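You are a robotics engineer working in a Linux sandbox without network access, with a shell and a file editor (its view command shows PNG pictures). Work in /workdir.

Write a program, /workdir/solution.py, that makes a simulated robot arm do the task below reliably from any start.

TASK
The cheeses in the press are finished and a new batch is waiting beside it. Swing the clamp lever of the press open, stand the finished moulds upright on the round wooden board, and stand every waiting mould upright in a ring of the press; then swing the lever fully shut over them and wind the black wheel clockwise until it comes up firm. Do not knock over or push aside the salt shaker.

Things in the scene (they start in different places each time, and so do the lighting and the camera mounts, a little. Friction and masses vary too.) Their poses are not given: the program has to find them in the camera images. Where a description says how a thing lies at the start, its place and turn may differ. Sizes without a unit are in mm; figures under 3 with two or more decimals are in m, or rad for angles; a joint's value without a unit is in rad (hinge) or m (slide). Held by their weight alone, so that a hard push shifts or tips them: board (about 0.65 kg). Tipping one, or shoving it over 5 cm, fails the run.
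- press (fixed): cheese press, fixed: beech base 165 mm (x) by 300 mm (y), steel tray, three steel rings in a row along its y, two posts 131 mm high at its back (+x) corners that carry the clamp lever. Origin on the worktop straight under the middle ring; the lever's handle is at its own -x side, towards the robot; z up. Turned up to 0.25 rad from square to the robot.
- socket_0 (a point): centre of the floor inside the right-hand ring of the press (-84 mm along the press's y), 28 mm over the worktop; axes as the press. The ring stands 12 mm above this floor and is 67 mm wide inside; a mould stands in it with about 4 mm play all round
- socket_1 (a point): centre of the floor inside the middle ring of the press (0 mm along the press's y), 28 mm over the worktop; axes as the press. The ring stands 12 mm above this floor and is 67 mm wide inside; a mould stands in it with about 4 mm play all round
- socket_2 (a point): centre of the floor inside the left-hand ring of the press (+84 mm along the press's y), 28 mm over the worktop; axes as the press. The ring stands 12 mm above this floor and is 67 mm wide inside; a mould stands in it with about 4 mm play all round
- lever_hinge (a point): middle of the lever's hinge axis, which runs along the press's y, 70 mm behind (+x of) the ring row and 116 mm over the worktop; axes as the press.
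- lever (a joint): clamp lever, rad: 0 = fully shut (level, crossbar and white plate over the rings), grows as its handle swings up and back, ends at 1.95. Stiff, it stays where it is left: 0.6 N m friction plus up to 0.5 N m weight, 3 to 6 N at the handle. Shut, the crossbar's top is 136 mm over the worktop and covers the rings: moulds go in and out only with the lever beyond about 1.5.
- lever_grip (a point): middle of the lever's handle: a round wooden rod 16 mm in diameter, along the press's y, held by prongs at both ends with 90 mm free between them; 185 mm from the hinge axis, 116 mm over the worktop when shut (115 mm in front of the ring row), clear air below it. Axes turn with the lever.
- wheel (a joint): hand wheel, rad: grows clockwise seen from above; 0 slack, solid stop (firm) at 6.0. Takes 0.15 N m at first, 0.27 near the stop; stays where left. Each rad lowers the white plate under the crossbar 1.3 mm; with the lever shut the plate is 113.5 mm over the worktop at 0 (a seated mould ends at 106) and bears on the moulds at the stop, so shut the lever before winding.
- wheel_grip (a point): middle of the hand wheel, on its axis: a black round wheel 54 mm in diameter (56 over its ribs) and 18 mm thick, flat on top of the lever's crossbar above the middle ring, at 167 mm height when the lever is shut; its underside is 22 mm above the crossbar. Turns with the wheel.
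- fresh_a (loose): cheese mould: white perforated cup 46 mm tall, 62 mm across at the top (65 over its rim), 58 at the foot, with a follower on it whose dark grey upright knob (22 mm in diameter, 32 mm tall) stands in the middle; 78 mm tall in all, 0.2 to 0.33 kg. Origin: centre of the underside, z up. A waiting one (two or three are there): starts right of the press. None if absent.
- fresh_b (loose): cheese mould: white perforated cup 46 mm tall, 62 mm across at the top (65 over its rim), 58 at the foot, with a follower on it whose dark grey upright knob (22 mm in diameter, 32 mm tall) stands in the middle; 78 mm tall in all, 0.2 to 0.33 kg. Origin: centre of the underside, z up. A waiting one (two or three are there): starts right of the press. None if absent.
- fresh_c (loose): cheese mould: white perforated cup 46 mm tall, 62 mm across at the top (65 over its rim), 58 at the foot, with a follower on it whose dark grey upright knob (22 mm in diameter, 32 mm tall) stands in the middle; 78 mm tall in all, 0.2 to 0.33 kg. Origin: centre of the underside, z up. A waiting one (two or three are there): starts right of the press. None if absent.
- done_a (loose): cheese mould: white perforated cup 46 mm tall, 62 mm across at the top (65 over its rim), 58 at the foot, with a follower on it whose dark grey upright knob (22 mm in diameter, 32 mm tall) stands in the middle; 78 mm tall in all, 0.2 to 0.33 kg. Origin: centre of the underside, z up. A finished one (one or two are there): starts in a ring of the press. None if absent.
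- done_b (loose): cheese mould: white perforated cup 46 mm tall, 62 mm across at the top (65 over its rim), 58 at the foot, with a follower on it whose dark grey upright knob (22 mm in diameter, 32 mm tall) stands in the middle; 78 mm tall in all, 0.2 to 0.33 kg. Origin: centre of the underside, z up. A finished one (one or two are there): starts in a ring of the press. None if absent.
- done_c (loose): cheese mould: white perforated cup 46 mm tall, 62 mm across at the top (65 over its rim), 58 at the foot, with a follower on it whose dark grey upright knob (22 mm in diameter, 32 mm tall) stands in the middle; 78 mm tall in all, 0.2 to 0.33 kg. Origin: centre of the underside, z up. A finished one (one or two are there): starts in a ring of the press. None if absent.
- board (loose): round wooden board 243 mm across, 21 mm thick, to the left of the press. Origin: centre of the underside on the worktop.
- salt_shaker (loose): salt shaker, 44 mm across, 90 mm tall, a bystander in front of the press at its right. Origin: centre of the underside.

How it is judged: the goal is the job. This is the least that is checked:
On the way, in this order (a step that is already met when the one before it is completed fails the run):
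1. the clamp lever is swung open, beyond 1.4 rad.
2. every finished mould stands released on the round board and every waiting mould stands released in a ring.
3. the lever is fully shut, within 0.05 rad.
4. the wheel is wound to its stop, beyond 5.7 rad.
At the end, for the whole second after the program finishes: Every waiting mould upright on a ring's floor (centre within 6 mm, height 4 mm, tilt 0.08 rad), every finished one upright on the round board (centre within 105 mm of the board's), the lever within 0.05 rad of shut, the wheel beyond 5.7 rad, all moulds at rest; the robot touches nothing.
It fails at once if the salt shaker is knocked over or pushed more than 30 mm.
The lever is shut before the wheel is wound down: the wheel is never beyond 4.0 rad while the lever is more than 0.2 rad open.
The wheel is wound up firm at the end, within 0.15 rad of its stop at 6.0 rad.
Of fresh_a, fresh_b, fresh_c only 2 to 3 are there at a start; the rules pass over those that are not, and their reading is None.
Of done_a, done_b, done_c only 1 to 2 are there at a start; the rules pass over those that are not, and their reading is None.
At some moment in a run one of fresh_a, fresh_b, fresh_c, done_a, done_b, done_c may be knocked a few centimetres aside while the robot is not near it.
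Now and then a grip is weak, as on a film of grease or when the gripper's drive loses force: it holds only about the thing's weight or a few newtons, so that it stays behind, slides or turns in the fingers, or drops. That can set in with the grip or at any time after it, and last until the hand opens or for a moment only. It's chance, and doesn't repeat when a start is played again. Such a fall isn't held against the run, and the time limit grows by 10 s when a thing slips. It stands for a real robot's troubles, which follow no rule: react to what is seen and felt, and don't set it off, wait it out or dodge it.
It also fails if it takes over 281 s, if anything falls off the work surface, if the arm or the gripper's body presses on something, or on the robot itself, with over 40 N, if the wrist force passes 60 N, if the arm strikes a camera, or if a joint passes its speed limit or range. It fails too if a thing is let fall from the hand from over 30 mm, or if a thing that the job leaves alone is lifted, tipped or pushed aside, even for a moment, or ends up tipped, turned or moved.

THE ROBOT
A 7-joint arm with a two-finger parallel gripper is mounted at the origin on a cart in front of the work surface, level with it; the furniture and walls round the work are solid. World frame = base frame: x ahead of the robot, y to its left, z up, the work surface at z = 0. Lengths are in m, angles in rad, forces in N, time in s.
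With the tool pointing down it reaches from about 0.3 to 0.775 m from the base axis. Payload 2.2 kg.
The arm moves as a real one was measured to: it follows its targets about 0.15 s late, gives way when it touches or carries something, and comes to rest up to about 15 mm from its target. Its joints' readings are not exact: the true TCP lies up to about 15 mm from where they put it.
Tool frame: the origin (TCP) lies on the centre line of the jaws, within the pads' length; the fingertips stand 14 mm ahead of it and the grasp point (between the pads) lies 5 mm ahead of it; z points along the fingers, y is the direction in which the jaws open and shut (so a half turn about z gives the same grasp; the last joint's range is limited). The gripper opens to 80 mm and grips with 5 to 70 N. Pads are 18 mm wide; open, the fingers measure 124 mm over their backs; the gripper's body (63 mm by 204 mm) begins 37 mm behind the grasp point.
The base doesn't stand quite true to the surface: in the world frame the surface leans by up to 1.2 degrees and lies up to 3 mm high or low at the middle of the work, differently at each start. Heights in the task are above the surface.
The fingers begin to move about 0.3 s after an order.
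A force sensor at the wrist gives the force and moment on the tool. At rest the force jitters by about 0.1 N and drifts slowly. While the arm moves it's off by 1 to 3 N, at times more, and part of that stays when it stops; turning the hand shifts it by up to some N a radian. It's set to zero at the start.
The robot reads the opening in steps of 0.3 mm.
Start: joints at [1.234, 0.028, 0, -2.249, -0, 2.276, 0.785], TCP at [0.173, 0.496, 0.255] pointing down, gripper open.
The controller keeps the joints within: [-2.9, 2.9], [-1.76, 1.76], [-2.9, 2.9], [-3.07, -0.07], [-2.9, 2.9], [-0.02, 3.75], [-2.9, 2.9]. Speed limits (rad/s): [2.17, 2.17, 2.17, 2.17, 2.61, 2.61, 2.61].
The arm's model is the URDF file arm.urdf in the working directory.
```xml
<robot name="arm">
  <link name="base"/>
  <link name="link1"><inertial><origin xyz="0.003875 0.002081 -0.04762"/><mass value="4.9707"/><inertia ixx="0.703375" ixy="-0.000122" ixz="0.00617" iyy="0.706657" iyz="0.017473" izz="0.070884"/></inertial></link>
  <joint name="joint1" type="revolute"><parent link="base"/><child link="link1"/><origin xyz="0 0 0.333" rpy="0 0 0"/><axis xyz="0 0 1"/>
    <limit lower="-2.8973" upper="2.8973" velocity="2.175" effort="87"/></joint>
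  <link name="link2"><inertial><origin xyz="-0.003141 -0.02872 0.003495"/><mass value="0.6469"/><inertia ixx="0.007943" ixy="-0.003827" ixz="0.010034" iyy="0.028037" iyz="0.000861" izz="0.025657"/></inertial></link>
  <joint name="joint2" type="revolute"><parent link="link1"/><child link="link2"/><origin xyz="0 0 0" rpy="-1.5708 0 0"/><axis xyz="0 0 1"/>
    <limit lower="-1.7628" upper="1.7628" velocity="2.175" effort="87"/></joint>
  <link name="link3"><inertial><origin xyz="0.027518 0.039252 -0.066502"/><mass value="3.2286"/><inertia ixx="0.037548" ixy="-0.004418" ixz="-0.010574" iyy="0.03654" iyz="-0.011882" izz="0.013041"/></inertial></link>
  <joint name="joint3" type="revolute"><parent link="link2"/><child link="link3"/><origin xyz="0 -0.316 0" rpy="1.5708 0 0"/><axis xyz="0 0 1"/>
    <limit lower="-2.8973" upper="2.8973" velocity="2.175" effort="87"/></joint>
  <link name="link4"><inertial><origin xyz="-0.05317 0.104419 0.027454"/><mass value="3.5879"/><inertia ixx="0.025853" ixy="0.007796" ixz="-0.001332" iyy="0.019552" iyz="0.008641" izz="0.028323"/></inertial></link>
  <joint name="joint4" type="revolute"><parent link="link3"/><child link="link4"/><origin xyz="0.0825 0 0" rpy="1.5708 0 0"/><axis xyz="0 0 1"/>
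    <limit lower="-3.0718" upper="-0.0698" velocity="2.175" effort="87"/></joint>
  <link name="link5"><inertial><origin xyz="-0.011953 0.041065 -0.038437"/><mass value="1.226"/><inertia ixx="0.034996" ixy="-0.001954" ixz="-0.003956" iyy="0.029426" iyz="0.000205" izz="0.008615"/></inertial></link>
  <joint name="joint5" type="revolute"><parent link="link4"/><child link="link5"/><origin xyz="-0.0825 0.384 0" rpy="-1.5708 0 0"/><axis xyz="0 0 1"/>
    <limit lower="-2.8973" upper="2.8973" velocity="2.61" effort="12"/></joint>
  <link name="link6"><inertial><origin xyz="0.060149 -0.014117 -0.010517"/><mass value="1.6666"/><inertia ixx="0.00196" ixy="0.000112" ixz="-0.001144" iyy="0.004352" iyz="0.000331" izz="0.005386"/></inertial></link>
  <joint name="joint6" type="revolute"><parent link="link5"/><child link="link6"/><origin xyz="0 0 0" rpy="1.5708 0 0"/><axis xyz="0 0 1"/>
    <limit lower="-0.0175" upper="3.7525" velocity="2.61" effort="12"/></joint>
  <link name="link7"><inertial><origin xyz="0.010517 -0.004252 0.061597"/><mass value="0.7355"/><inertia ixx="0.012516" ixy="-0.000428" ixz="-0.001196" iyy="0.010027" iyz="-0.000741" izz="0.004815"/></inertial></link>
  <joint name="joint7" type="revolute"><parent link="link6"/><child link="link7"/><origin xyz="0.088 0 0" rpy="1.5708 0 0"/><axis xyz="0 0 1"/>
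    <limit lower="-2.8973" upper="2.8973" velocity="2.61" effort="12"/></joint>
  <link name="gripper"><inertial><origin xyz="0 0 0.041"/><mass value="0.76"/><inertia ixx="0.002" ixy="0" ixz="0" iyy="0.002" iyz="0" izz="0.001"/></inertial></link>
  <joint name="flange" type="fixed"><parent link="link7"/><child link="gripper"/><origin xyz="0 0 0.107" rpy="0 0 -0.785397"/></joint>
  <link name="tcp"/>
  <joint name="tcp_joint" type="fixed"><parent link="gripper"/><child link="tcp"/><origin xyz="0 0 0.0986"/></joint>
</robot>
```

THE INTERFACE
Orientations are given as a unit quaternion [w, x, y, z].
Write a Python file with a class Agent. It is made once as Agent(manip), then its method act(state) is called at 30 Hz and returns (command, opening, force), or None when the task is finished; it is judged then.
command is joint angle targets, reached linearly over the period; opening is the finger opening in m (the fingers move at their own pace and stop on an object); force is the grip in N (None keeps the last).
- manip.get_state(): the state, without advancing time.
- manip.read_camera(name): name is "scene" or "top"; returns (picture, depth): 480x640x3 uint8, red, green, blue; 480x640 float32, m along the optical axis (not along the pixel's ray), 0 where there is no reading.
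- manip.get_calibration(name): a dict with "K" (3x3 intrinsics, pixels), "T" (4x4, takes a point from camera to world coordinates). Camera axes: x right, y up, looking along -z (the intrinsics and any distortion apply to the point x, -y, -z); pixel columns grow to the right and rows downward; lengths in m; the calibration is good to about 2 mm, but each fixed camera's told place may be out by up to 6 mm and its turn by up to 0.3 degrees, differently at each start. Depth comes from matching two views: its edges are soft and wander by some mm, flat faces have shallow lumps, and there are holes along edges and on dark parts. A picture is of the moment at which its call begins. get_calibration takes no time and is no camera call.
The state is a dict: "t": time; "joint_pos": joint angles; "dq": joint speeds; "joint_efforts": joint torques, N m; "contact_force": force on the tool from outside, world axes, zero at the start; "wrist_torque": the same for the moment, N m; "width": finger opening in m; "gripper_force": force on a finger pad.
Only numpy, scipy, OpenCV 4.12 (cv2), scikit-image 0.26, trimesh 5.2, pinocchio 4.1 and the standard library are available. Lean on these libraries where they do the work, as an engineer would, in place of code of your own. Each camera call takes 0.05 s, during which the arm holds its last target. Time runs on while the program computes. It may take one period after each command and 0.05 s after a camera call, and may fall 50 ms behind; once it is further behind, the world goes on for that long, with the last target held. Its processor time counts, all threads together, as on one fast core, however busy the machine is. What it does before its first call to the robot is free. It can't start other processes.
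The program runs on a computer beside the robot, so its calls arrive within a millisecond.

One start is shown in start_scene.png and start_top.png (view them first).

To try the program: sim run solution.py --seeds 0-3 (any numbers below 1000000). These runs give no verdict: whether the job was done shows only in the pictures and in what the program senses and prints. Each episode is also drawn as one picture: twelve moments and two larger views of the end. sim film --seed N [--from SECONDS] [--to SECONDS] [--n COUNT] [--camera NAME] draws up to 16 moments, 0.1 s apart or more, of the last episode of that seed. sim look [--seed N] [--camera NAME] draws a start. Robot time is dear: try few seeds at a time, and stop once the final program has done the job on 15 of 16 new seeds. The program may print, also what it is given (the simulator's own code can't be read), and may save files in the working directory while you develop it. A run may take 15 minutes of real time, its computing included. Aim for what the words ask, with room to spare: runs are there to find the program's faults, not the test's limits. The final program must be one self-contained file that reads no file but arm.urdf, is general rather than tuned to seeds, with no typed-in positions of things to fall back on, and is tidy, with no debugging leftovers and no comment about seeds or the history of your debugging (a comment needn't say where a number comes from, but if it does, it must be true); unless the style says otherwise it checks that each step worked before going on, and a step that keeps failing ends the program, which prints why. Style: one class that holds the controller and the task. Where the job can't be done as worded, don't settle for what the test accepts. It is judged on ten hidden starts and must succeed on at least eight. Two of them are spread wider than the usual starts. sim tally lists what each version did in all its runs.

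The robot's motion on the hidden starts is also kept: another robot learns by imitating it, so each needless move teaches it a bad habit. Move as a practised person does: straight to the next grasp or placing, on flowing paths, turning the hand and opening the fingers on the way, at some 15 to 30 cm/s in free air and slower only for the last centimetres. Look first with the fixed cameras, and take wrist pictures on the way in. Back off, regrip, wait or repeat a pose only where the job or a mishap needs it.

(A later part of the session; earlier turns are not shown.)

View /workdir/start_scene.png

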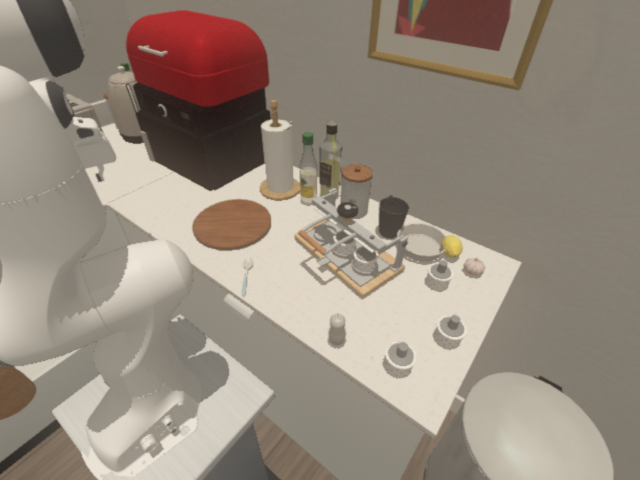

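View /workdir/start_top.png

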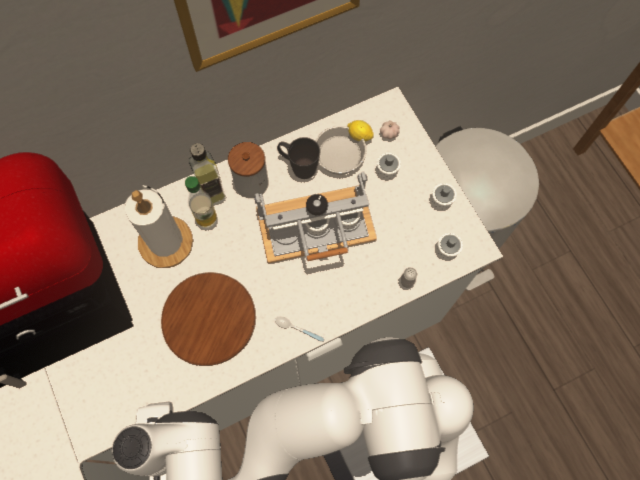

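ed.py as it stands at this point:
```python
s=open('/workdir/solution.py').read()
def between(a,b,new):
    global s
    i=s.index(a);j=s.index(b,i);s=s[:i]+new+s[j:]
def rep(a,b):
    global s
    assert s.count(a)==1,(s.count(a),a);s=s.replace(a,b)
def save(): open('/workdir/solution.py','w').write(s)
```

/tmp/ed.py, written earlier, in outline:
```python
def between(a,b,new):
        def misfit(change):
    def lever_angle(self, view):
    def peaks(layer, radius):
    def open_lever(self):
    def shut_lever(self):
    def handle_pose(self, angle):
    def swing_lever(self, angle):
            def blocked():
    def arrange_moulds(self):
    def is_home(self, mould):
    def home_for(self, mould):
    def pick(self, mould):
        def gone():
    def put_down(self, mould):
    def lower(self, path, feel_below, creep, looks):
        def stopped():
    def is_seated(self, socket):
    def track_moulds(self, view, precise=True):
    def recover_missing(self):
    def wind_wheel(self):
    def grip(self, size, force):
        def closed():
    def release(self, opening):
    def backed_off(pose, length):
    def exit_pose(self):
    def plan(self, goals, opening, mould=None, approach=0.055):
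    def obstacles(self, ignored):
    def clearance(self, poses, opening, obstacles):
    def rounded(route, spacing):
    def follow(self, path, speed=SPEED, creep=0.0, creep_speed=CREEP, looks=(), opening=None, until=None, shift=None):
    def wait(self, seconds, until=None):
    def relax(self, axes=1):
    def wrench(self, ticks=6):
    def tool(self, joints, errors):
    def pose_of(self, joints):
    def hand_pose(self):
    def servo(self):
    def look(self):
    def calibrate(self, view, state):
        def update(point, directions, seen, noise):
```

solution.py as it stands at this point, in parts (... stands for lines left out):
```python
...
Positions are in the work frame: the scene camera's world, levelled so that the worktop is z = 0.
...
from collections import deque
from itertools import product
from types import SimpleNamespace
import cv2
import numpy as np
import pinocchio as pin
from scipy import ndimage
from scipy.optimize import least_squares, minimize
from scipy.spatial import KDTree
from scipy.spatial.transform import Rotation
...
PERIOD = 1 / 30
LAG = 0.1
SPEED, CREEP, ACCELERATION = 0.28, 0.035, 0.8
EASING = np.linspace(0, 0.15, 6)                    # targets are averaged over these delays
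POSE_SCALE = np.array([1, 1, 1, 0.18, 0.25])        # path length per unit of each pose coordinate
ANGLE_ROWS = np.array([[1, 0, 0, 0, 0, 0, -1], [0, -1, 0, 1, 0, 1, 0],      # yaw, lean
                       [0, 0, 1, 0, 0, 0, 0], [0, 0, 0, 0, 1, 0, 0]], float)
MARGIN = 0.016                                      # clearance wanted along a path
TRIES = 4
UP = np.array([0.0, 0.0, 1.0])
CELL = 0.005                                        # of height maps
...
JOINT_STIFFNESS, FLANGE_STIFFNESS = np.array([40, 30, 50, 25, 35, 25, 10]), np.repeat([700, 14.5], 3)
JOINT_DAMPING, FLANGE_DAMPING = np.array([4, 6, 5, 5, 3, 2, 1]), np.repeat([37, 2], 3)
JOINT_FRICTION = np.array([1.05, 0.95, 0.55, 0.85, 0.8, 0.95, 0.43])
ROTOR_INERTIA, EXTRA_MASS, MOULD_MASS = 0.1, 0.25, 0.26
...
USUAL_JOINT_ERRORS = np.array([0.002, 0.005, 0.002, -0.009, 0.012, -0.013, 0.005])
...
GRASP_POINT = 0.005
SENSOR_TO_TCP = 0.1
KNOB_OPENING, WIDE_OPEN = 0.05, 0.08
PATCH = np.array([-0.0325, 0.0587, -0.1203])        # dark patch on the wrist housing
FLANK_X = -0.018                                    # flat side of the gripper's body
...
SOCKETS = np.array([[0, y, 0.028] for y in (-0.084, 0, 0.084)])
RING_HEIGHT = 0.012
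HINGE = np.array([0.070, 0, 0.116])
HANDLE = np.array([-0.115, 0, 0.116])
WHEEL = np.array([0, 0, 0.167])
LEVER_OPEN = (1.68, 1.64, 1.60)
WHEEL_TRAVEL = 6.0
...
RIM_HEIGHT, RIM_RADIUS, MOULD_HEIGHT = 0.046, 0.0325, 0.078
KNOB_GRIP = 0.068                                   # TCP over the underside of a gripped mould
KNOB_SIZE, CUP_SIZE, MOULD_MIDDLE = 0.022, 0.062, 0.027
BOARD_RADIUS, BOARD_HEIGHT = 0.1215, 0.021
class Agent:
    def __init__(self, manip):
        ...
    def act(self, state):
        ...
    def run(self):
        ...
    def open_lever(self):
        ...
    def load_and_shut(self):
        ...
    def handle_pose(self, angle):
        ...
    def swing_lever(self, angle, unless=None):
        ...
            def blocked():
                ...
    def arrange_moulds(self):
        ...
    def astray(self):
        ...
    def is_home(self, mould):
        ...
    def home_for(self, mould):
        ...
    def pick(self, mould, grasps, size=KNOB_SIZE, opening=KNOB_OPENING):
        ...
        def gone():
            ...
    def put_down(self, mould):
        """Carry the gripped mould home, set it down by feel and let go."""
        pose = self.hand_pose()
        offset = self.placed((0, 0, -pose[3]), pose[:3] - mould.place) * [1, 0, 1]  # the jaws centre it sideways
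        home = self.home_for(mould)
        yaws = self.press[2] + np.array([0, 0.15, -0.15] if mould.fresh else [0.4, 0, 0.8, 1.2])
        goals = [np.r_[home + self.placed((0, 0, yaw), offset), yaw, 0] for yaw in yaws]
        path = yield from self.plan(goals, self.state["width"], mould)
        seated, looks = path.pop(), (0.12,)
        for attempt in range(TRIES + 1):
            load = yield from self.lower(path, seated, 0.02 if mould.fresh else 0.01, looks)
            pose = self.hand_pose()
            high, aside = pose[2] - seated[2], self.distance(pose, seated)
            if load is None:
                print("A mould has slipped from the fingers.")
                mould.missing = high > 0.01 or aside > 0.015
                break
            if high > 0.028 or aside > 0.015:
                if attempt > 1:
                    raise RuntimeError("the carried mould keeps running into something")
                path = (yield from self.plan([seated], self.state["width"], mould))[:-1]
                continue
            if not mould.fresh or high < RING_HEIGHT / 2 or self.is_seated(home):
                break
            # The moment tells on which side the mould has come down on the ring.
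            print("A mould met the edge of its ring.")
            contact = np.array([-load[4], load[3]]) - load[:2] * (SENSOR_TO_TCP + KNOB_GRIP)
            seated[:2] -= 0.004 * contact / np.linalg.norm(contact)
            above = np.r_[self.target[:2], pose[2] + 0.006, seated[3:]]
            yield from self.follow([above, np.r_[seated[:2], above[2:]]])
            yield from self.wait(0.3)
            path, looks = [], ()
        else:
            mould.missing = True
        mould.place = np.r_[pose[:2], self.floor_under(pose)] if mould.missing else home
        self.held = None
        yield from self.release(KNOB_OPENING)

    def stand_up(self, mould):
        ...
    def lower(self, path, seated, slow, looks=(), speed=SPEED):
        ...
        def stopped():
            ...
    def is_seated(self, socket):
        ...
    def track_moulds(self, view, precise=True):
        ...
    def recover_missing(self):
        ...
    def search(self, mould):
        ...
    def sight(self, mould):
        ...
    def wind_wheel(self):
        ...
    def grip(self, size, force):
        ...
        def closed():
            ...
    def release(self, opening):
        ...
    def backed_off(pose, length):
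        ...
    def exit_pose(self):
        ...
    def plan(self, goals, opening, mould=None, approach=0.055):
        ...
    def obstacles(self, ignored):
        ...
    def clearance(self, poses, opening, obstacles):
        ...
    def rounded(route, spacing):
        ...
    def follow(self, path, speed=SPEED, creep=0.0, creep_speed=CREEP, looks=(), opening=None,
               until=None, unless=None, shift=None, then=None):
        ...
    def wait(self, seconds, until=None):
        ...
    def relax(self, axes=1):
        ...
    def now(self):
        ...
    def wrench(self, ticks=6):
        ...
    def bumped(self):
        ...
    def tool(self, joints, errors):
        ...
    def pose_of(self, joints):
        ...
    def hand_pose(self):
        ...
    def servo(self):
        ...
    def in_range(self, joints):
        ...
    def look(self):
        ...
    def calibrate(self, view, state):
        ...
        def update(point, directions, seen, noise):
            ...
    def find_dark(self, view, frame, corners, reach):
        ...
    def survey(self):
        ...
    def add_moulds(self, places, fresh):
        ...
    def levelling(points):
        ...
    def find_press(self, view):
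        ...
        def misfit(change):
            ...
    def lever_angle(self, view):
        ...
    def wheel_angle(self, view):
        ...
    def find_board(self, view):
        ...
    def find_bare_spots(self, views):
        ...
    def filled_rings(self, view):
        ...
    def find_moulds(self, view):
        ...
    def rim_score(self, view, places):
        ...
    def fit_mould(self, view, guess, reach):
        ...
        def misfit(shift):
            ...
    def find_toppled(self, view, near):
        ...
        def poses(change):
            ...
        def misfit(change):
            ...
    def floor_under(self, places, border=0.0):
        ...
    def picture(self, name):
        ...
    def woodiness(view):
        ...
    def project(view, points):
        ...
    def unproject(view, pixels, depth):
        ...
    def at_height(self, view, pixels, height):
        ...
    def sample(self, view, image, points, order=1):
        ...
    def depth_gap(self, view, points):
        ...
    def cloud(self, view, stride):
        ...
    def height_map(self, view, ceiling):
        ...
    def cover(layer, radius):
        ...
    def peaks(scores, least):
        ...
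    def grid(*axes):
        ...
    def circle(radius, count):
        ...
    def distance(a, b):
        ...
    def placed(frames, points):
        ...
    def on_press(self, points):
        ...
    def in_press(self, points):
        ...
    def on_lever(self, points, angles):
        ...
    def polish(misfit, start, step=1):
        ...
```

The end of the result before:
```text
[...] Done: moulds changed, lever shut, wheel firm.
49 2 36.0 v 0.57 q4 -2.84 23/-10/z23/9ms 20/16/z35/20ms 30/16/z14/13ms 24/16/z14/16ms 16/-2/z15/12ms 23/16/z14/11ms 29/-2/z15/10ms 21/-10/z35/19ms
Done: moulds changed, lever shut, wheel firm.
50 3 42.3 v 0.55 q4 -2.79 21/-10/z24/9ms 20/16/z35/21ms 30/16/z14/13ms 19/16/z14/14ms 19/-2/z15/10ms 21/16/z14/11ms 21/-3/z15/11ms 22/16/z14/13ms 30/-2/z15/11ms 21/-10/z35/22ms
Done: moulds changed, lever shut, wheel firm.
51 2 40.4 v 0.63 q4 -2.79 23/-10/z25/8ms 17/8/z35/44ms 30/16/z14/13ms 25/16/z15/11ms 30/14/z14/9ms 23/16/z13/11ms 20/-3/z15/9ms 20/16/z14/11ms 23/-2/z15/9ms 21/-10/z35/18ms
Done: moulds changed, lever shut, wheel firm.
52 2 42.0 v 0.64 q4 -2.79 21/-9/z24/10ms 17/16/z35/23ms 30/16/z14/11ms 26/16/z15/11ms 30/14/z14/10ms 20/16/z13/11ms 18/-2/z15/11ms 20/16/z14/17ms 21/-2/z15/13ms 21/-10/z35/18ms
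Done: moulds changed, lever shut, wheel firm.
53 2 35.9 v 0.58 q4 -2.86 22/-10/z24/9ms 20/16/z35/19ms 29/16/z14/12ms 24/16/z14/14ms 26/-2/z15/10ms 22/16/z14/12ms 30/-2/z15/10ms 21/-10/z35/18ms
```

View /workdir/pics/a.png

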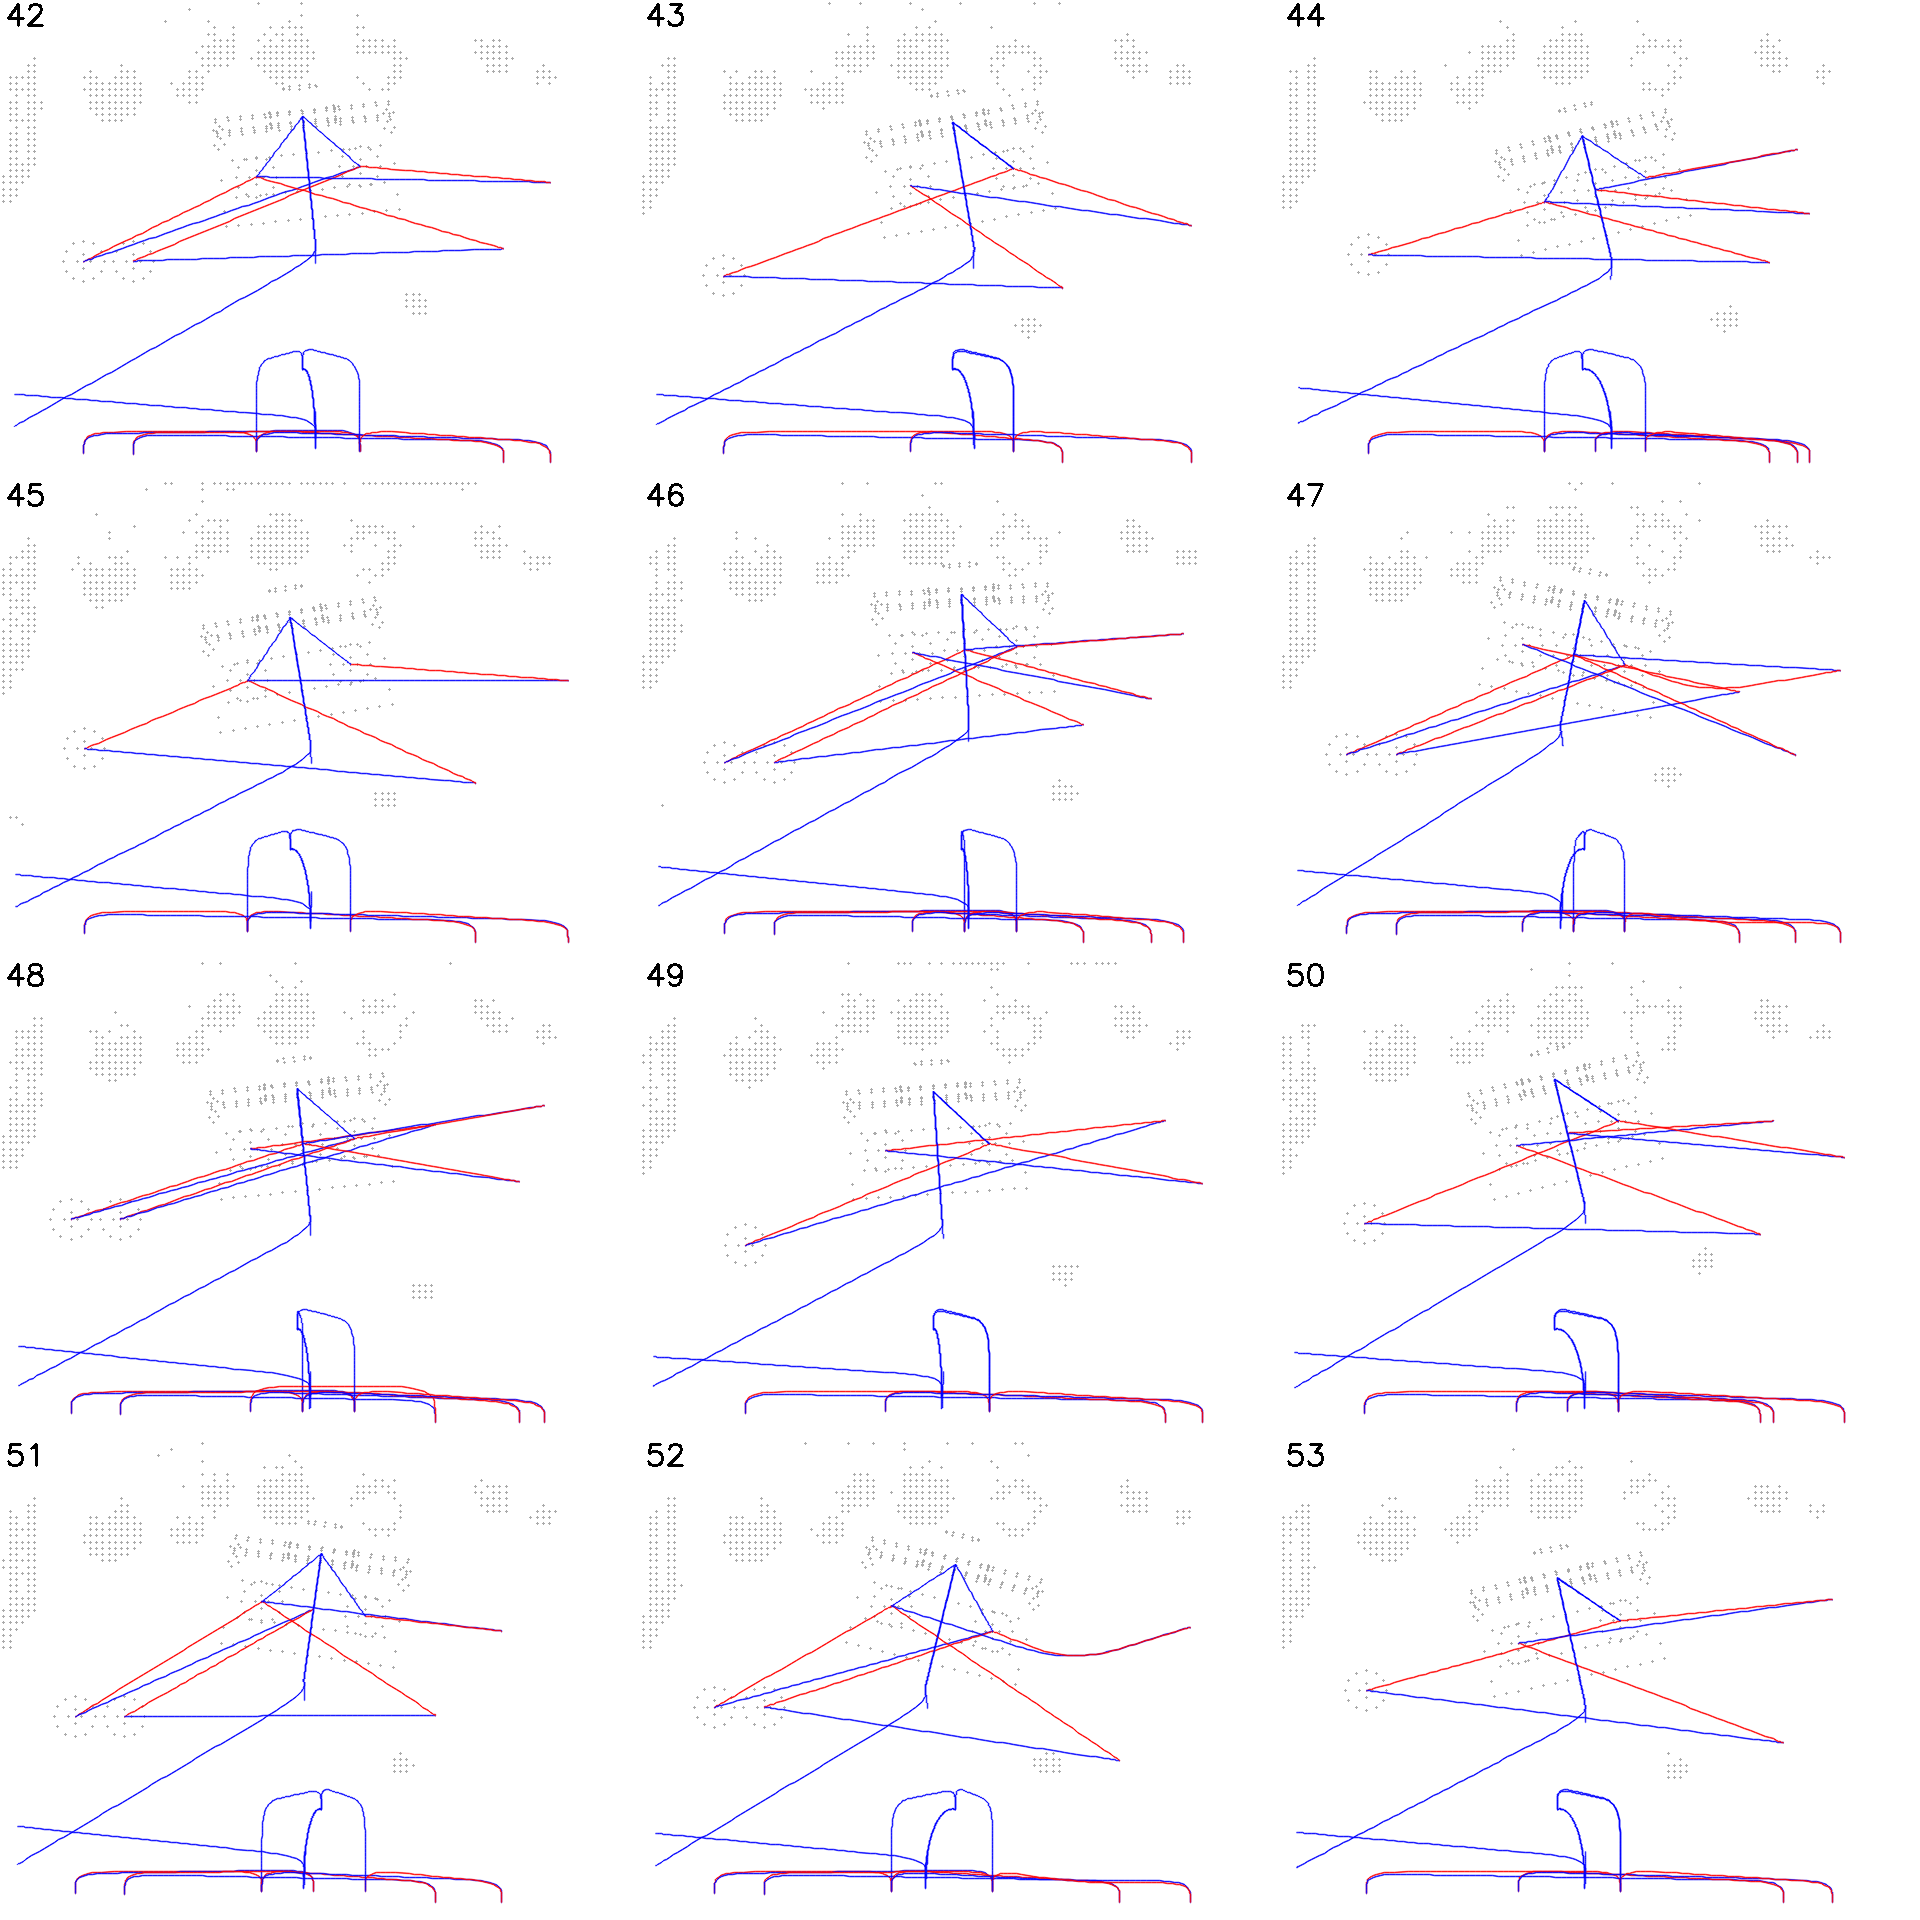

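```bash
cd /workdir && export OMP_NUM_THREADS=1 OPENBLAS_NUM_THREADS=1; cat > inj_tail.py <<'EOF'
_act=Agent.act;_lower=Agent.lower
def _a(a,st):
    r=_act(a,st)
    if r is None: return r
    c,o,f=r;d=a.__dict__.setdefault('inj',{})
    z=a.target[2];w=st['width'];t=st['t']
    if abs(w-.016)<.002 and a.touching and .2<z<.25: d.setdefault('open' if a.lever<1 and not any(not m.fresh for m in a.moulds) else 'shut' if a.lever>1.5 else 'open',t)
    for k in('open','shut'):
        if k in d and t<d[k]+.7: o=.035
    if abs(w-.054)<.003 and a.touching and z>.16: d.setdefault('wheel',t)
    if 'wheel' in d and d['wheel']+.8<t<d['wheel']+2.2: f=5.
    return c,o,f
def _l(a,path,seated,*r,**k):
    m=a.held
    if m.fresh and not hasattr(m,'off'):
        m.off=1;an=np.random.default_rng(int(a.state['t']*100)).uniform(0,6.28);v=.0065*np.array([np.cos(an),np.sin(an)]);print('offset',v*1e3)
        seated[:2]+=v;path[-1][:2]+=v
    return (yield from _lower(a,path,seated,*r,**k))
Agent.act=_a;Agent.lower=_l
EOF
cat solution.py dbg_tail.py > dev.py; cat dev.py inj_tail.py > inj.py; sim run dev.py --seeds 21 | grep -v " grip \| put_down"; sim run inj.py --seeds 30-31
```

```text
seed 21: ran (47.48 s, 0.08 s of it while the program computed)
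  peaks (forces smoothed over 0.04 s; joint_speed as a share of its limit): {'wrist_N': 16.4, 'joint_speed': 0.61}
  printed:
    6.4 swing_lever (float64(1.69), ([ 664.8,   13.8,  303.6, 1359.8,  -10.9]))
    12.3 lower (([ -0.3,  -3.1,   8.5, -38.6,  20.4,   2.1]), 'rel', ([ 0.5, -0.2, -1.5]))
    20.1 lower (([ -1.7,  -1.8,   4.7, -11.4,  30.6,  -0.4]), 'rel', ([0.5, 0.6, 0.1]))
    26.4 lower (([ -1.9,  -1.4,   6.9, -10.4,  34.7,   1.4]), 'rel', ([ 0.5, -0.5, -1. ]))
    26.9 arrange_moulds [([ 0., 84., 28.]), ([ -0., -84.,  28.]), ([0., 0., 0.])]
    33.7 swing_lever (float64(-0.01), ([ 465.1,   56.5,  112.5, 1375.8,  444.4]))
    45.2 wind_wheel 6.0968182681754595
    45.9 arrange_moulds [([ 0., 84., 28.]), ([ -0., -84.,  28.]), ([0., 0., 0.])]
    Done: moulds changed, lever shut, wheel firm.
    data/r0.0087 24 pictures; errors [  2.1   1.6   4.4  -4.6  12.8 -11.7   3.2  -1.   -1.5   3.9   3.   -1.3   0.2]
seed 21 drawn, picture: /workdir/pics/film_56_21.png
1 run
seed 30: ran (78.89 s, 0.19 s of it while the program computed)
  peaks (forces smoothed over 0.04 s; joint_speed as a share of its limit): {'wrist_N': 15.48, 'joint_speed': 0.64}
  printed:
    3.7 grip (True, 15.8, 'err', ([-1.9,  0.2, -1. , -4.1, -3.9]), ([-1.5, -0.2, -0.6]))
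    6.4 swing_lever (float64(1.68), ([ 641. ,   21.8,  303.9, 1610.6,  -12.3]))
    9.8 grip (True, 21.2, 'err', ([0.5, 0.5, 1.2, 6.9, 3.6]), ([-0.2,  0.5,  2.1]))
    10.3 lower (None, 'rel', ([ 115.1, -262.3,   40.1]))
    A mould has slipped from the fingers.
    10.9 put_down [ 1.8 85.  28. ]
    13.0 grip (True, 21.2, 'err', ([ 1.2,  0.2,  1.2, -3.5,  4.1]), ([0.1, 0.2, 0.8]))
    15.4 lower (([ -0.5,  -2. ,   5.4, -26.3,  11.5,   1.7]), 'rel', ([-0.2,  0.4, -0.3]))
    15.9 put_down [-102.1  352.2   21. ]
    19.5 grip (True, 21.2, 'err', ([ 1. , -0.9, -0.4, -4.2,  2.3]), ([0.2, 0.3, 0.9]))
    offset [ 3.1 -5.7]
    22.4 lower (([-2.3, -0.6,  6.8, -0.8, 44.7, -2.3]), 'rel', ([-0.7,  2.1, -0.6]))
    22.9 put_down [-0. 84. 28.]
    26.3 grip (True, 21.2, 'err', ([ 0.5, -1.3, -0.5, -4. ,  0.9]), ([0.1, 0.1, 0.8]))
    offset [-5.8  3. ]
    29.2 lower (([ -0.4,  -2.4,   7.2, -28.5,  28. ,   2.1]), 'rel', ([ 0.8,  0.3, 12.4]))
    A mould met the edge of its ring.
    30.9 lower (([-1.4,  0.1,  7.5, -1.9, 37.3, -2.6]), 'rel', ([0.7, 1.3, 2.5]))
    31.4 put_down [ 0.  0. 28.]
    34.6 grip (True, 21.2, 'err', ([ 0.6, -0.9,  0.1, -1.9,  2.3]), ([ 0.6, -0.1,  1.2]))
    offset [ 0.4 -6.5]
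    37.2 lower (([ 0.5,  0.8,  2. , 37. ,  3.4, -1.1]), 'rel', ([-0.7,  1.6,  7.7]))
    A mould met the edge of its ring.
    38.5 lower (([-1.4,  0.4,  6.3, -4.8, 35. , -3.4]), 'rel', ([ 0.5,  0.6, 11.5]))
    A mould met the edge of its ring.
    39.8 lower (([-2.1,  2.4,  7. , 51.8, 48.9, -0.5]), 'rel', ([ 0.2,  1.4, 11.1]))
    A mould met the edge of its ring.
    41.1 lower (([-1.7,  0.6,  5.4,  1.1, 27.7,  0.1]), 'rel', ([ 0.6,  1. , 11.5]))
    A mould met the edge of its ring.
    42.4 lower (([-1.6,  0.6,  6.7,  1.9, 36.7, -0.9]), 'rel', ([ 1.5,  0.8, 11.5]))
    A mould met the edge of its ring.
    43.7 put_down [  9.5 -89.5  28. ]
    Standing up a mould that is tilted by 0.0 rad.
    46.0 grip (True, 21.2, 'err', ([ 1.5, -0.5,  0.6, -3.2,  2.8]), ([0.3, 0.2, 1.1]))
    48.4 lower (([-0. , -0.8,  4.8, -8.6,  5.7,  3.1]), 'rel', ([-0. ,  0.6, -2.4]))
    51.7 grip (True, 21.2, 'err', ([ 0.8,  0.5, -1. , -4.1, -3.1]), ([0.4, 0.3, 0.5]))
    54.0 lower (([-2.1,  0.7,  5.3,  7.9, 50.5, -3.2]), 'rel', ([-0.5, -1.4, -0.9]))
    54.5 put_down [  0. -84.  28.]
    54.5 arrange_moulds [([  0., -84.,  28.]), ([ 0.,  0., 28.]), ([-0., 84., 28.]), ([0., 0., 0.])]
    58.0 grip (True, 15.8, 'err', ([ 0.3,  0.5,  1.5, -2.2, -0.6]), ([1.3, 0.3, 0.2]))
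    61.2 swing_lever (float64(0.1), ([ 442.7,   15.3,  109.9, 1614. ,  438.5]))
    The lever is still 0.10 rad open.
    61.2 arrange_moulds [([  0., -84.,  28.]), ([ 0.,  0., 28.]), ([-0., 84., 28.]), ([0., 0., 0.])]
    64.2 grip (True, 15.8, 'err', ([-0.7,  0. , -0.5, -2. , -2.4]), ([ 0.3,  0.2, -0.9]))
    65.6 swing_lever (float64(0.01), ([ 436.4,   14.5,  117.8, 1613.1,  443.6]))
    67.9 grip (True, 53.1, 'err', ([-0.1,  0.4,  0.5, -2.8,  1.6]), ([ 1.9,  0.5, -1. ]))
    73.9 grip (True, 53.1, 'err', ([ 0. , -0.7,  0.8, -1.4,  1.8]), ([ 1.1,  0.6, -0.8]))
    76.6 wind_wheel 6.176450368924138
    77.3 arrange_moulds [([  0., -84.,  28.]), ([ 0.,  0., 28.]), ([-0., 84., 28.]), ([0., 0., 0.])]
    Done: moulds changed, lever shut, wheel firm.
    data/r-0.0783 50 pictures; errors [ -0.9   7.2   3.5 -12.8  14.2 -12.1   0.9   2.9   5.    3.9  -3.9  -3.   -1.3]
seed 31: ran (60.43 s, 0.28 s of it while the program computed)
  peaks (forces smoothed over 0.04 s; joint_speed as a share of its limit): {'wrist_N': 13.24, 'joint_speed': 0.61}
  printed:
    3.9 grip (True, 15.8, 'err', ([ 0.4, -1. ,  0.3, -3.9,  0.6]), ([ 1.2, -0.5, -0.4]))
    6.7 swing_lever (float64(1.68), ([ 665.9,   -7.2,  303.5, 1552.8,  -12. ]))
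    10.0 grip (True, 21.2, 'err', ([ 0.5, -0.6,  1.4,  7.1,  3.7]), ([ 0.2, -0.5, -0.1]))
    12.7 lower (([  0.2,  -1.9,   5.7, -24. ,  13.3,   0.5]), 'rel', ([0.2, 1. , 0.9]))
    13.3 put_down [-170.9  353.5   21. ]
    17.3 grip (True, 21.2, 'err', ([ 0.9, -1. ,  0.6, -3.4,  4.4]), ([-0. , -1. , -0.5]))
    offset [-3.5 -5.5]
    19.8 lower (([ -0.7,  -0.3,   5.5, -23.4,  27.4,  -1.8]), 'rel', ([-0.4,  0.1, 12.1]))
    A mould met the edge of its ring.
    21.5 lower (([-1.5, -0.1,  5.7,  1.7, 29. ,  1.6]), 'rel', ([-0.3,  0.6,  0.8]))
    22.0 put_down [ 0. 84. 28.]
    25.1 grip (True, 21.2, 'err', ([ 0.7, -0.7, -0.5, -4.3,  0.9]), ([-0.1, -0.9,  0.3]))
    offset [5.4 3.7]
    27.8 lower (([ -3.8,  -1.8,   6.4, -22.9,  79.5,   2.7]), 'rel', ([-0.9,  0.1,  1.3]))
    28.4 put_down [ 0.  0. 28.]
    31.4 grip (True, 21.2, 'err', ([ 1. , -0.6, -0.1, -2.8,  2.9]), ([-0.2, -0.4,  0.2]))
    offset [-4.3  4.9]
    34.2 lower (([ -1.5,  -1.3,   8.6, -14.2,  38.6,   2.3]), 'rel', ([ 2.4, -0.8,  0.2]))
    34.8 put_down [ -0. -84.  28.]
    34.8 arrange_moulds [([ -0., -84.,  28.]), ([ 0.,  0., 28.]), ([ 0., 84., 28.]), ([0., 0., 0.])]
    37.2 swing_lever (float64(1.68), ([ 666.1,   -6.9,  341.6, 1526. ,   -3.7]))
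    A mould has left its place.
    37.4 arrange_moulds [([ -0., -84.,  28.]), ([ 0.,  0., 28.]), ([ 0., 84., 28.]), ([39. , -0.2,  0. ])]
    39.5 grip (True, 15.8, 'err', ([-1. , -0.6,  1.4,  0. , -1.6]), ([-0.8, -0.2,  0.9]))
    42.7 swing_lever (float64(0.09), ([ 468.1,   -6.1,  108.4, 1565.5,  441.7]))
    The lever is still 0.09 rad open.
    42.7 arrange_moulds [([ -0., -84.,  28.]), ([ 0.,  0., 28.]), ([ 0., 84., 28.]), ([39. , -0.2,  0. ])]
    45.4 grip (True, 15.8, 'err', ([ 0.5, -1. ,  0.9,  4.1,  0.9]), ([ 0.2, -0.2, -0.2]))
    46.7 swing_lever (float64(0.01), ([ 462.2,   -5. ,  118.8, 1563.6,  444.2]))
    49.0 grip (True, 52.8, 'err', ([1.6, 1.1, 0.5, 1.1, 5.4]), ([1.3, 0.1, 0.3]))
    55.0 grip (True, 52.8, 'err', ([ 1.5,  0.5,  0.3, -7. ,  4.9]), ([ 2. , -0.3,  0.2]))
    58.1 wind_wheel 6.173911290025599
    58.8 arrange_moulds [([ -0., -84.,  28.]), ([ 0.,  0., 28.]), ([ 0., 84., 28.]), ([39. , -0.2,  0. ])]
    Done: moulds changed, lever shut, wheel firm.
    data/r-0.0829 37 pictures; errors [  2.2   4.5   3.5  -3.7  15.3 -15.6   7.7  -0.7   0.2   3.9   0.2   1.7   0.4]
seed 30 drawn, picture: /workdir/pics/film_58_30.png
seed 31 drawn, picture: /workdir/pics/film_58_31.png
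2 run
```

```bash
cd /workdir && export OMP_NUM_THREADS=1 OPENBLAS_NUM_THREADS=1; cat > /tmp/e.py <<'EOF'
import sys; sys.path.insert(0,'/workdir')
from ed import *
rep("""            yield from self.wait(0.3)
            path, looks = [], ()
""","""            yield from self.wait(0.3)
""")
rep("""            # The moment tells on""","""            path, looks = [], ()
            if load[2] < 3:                 # the edge has let it pass, so go on down
                continue
            # The moment tells on""")
save()
EOF
python /tmp/e.py; python -m pyflakes solution.py; awk 'length>120{print FNR": "length}' solution.py; md5sum solution.py; sim run solution.py --seeds 100-103
```

```text
2184cd943130e9aab22a176d0db36a05  solution.py
seed 100: ran (53.23 s, 0.31 s of it while the program computed)
  peaks (forces smoothed over 0.04 s; joint_speed as a share of its limit): {'wrist_N': 18.29, 'joint_speed': 0.61}
  printed:
    Done: moulds changed, lever shut, wheel firm.
seed 101: ran (53.92 s, 0.3 s of it while the program computed)
  peaks (forces smoothed over 0.04 s; joint_speed as a share of its limit): {'wrist_N': 16.67, 'joint_speed': 0.6}
  printed:
    Done: moulds changed, lever shut, wheel firm.
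seed 102: ran (53.35 s, 0.3 s of it while the program computed)
  peaks (forces smoothed over 0.04 s; joint_speed as a share of its limit): {'wrist_N': 17.32, 'joint_speed': 0.61}
  printed:
    Done: moulds changed, lever shut, wheel firm.
seed 103: ran (60.13 s, 0.42 s of it while the program computed)
  peaks (forces smoothed over 0.04 s; joint_speed as a share of its limit): {'wrist_N': 16.62, 'joint_speed': 0.61}
  printed:
    Done: moulds changed, lever shut, wheel firm.
seed 100 drawn, picture: /workdir/pics/film_62_100.png
seed 101 drawn, picture: /workdir/pics/film_62_101.png
seed 102 drawn, picture: /workdir/pics/film_62_102.png
seed 103 drawn, picture: /workdir/pics/film_62_103.png
4 run
```

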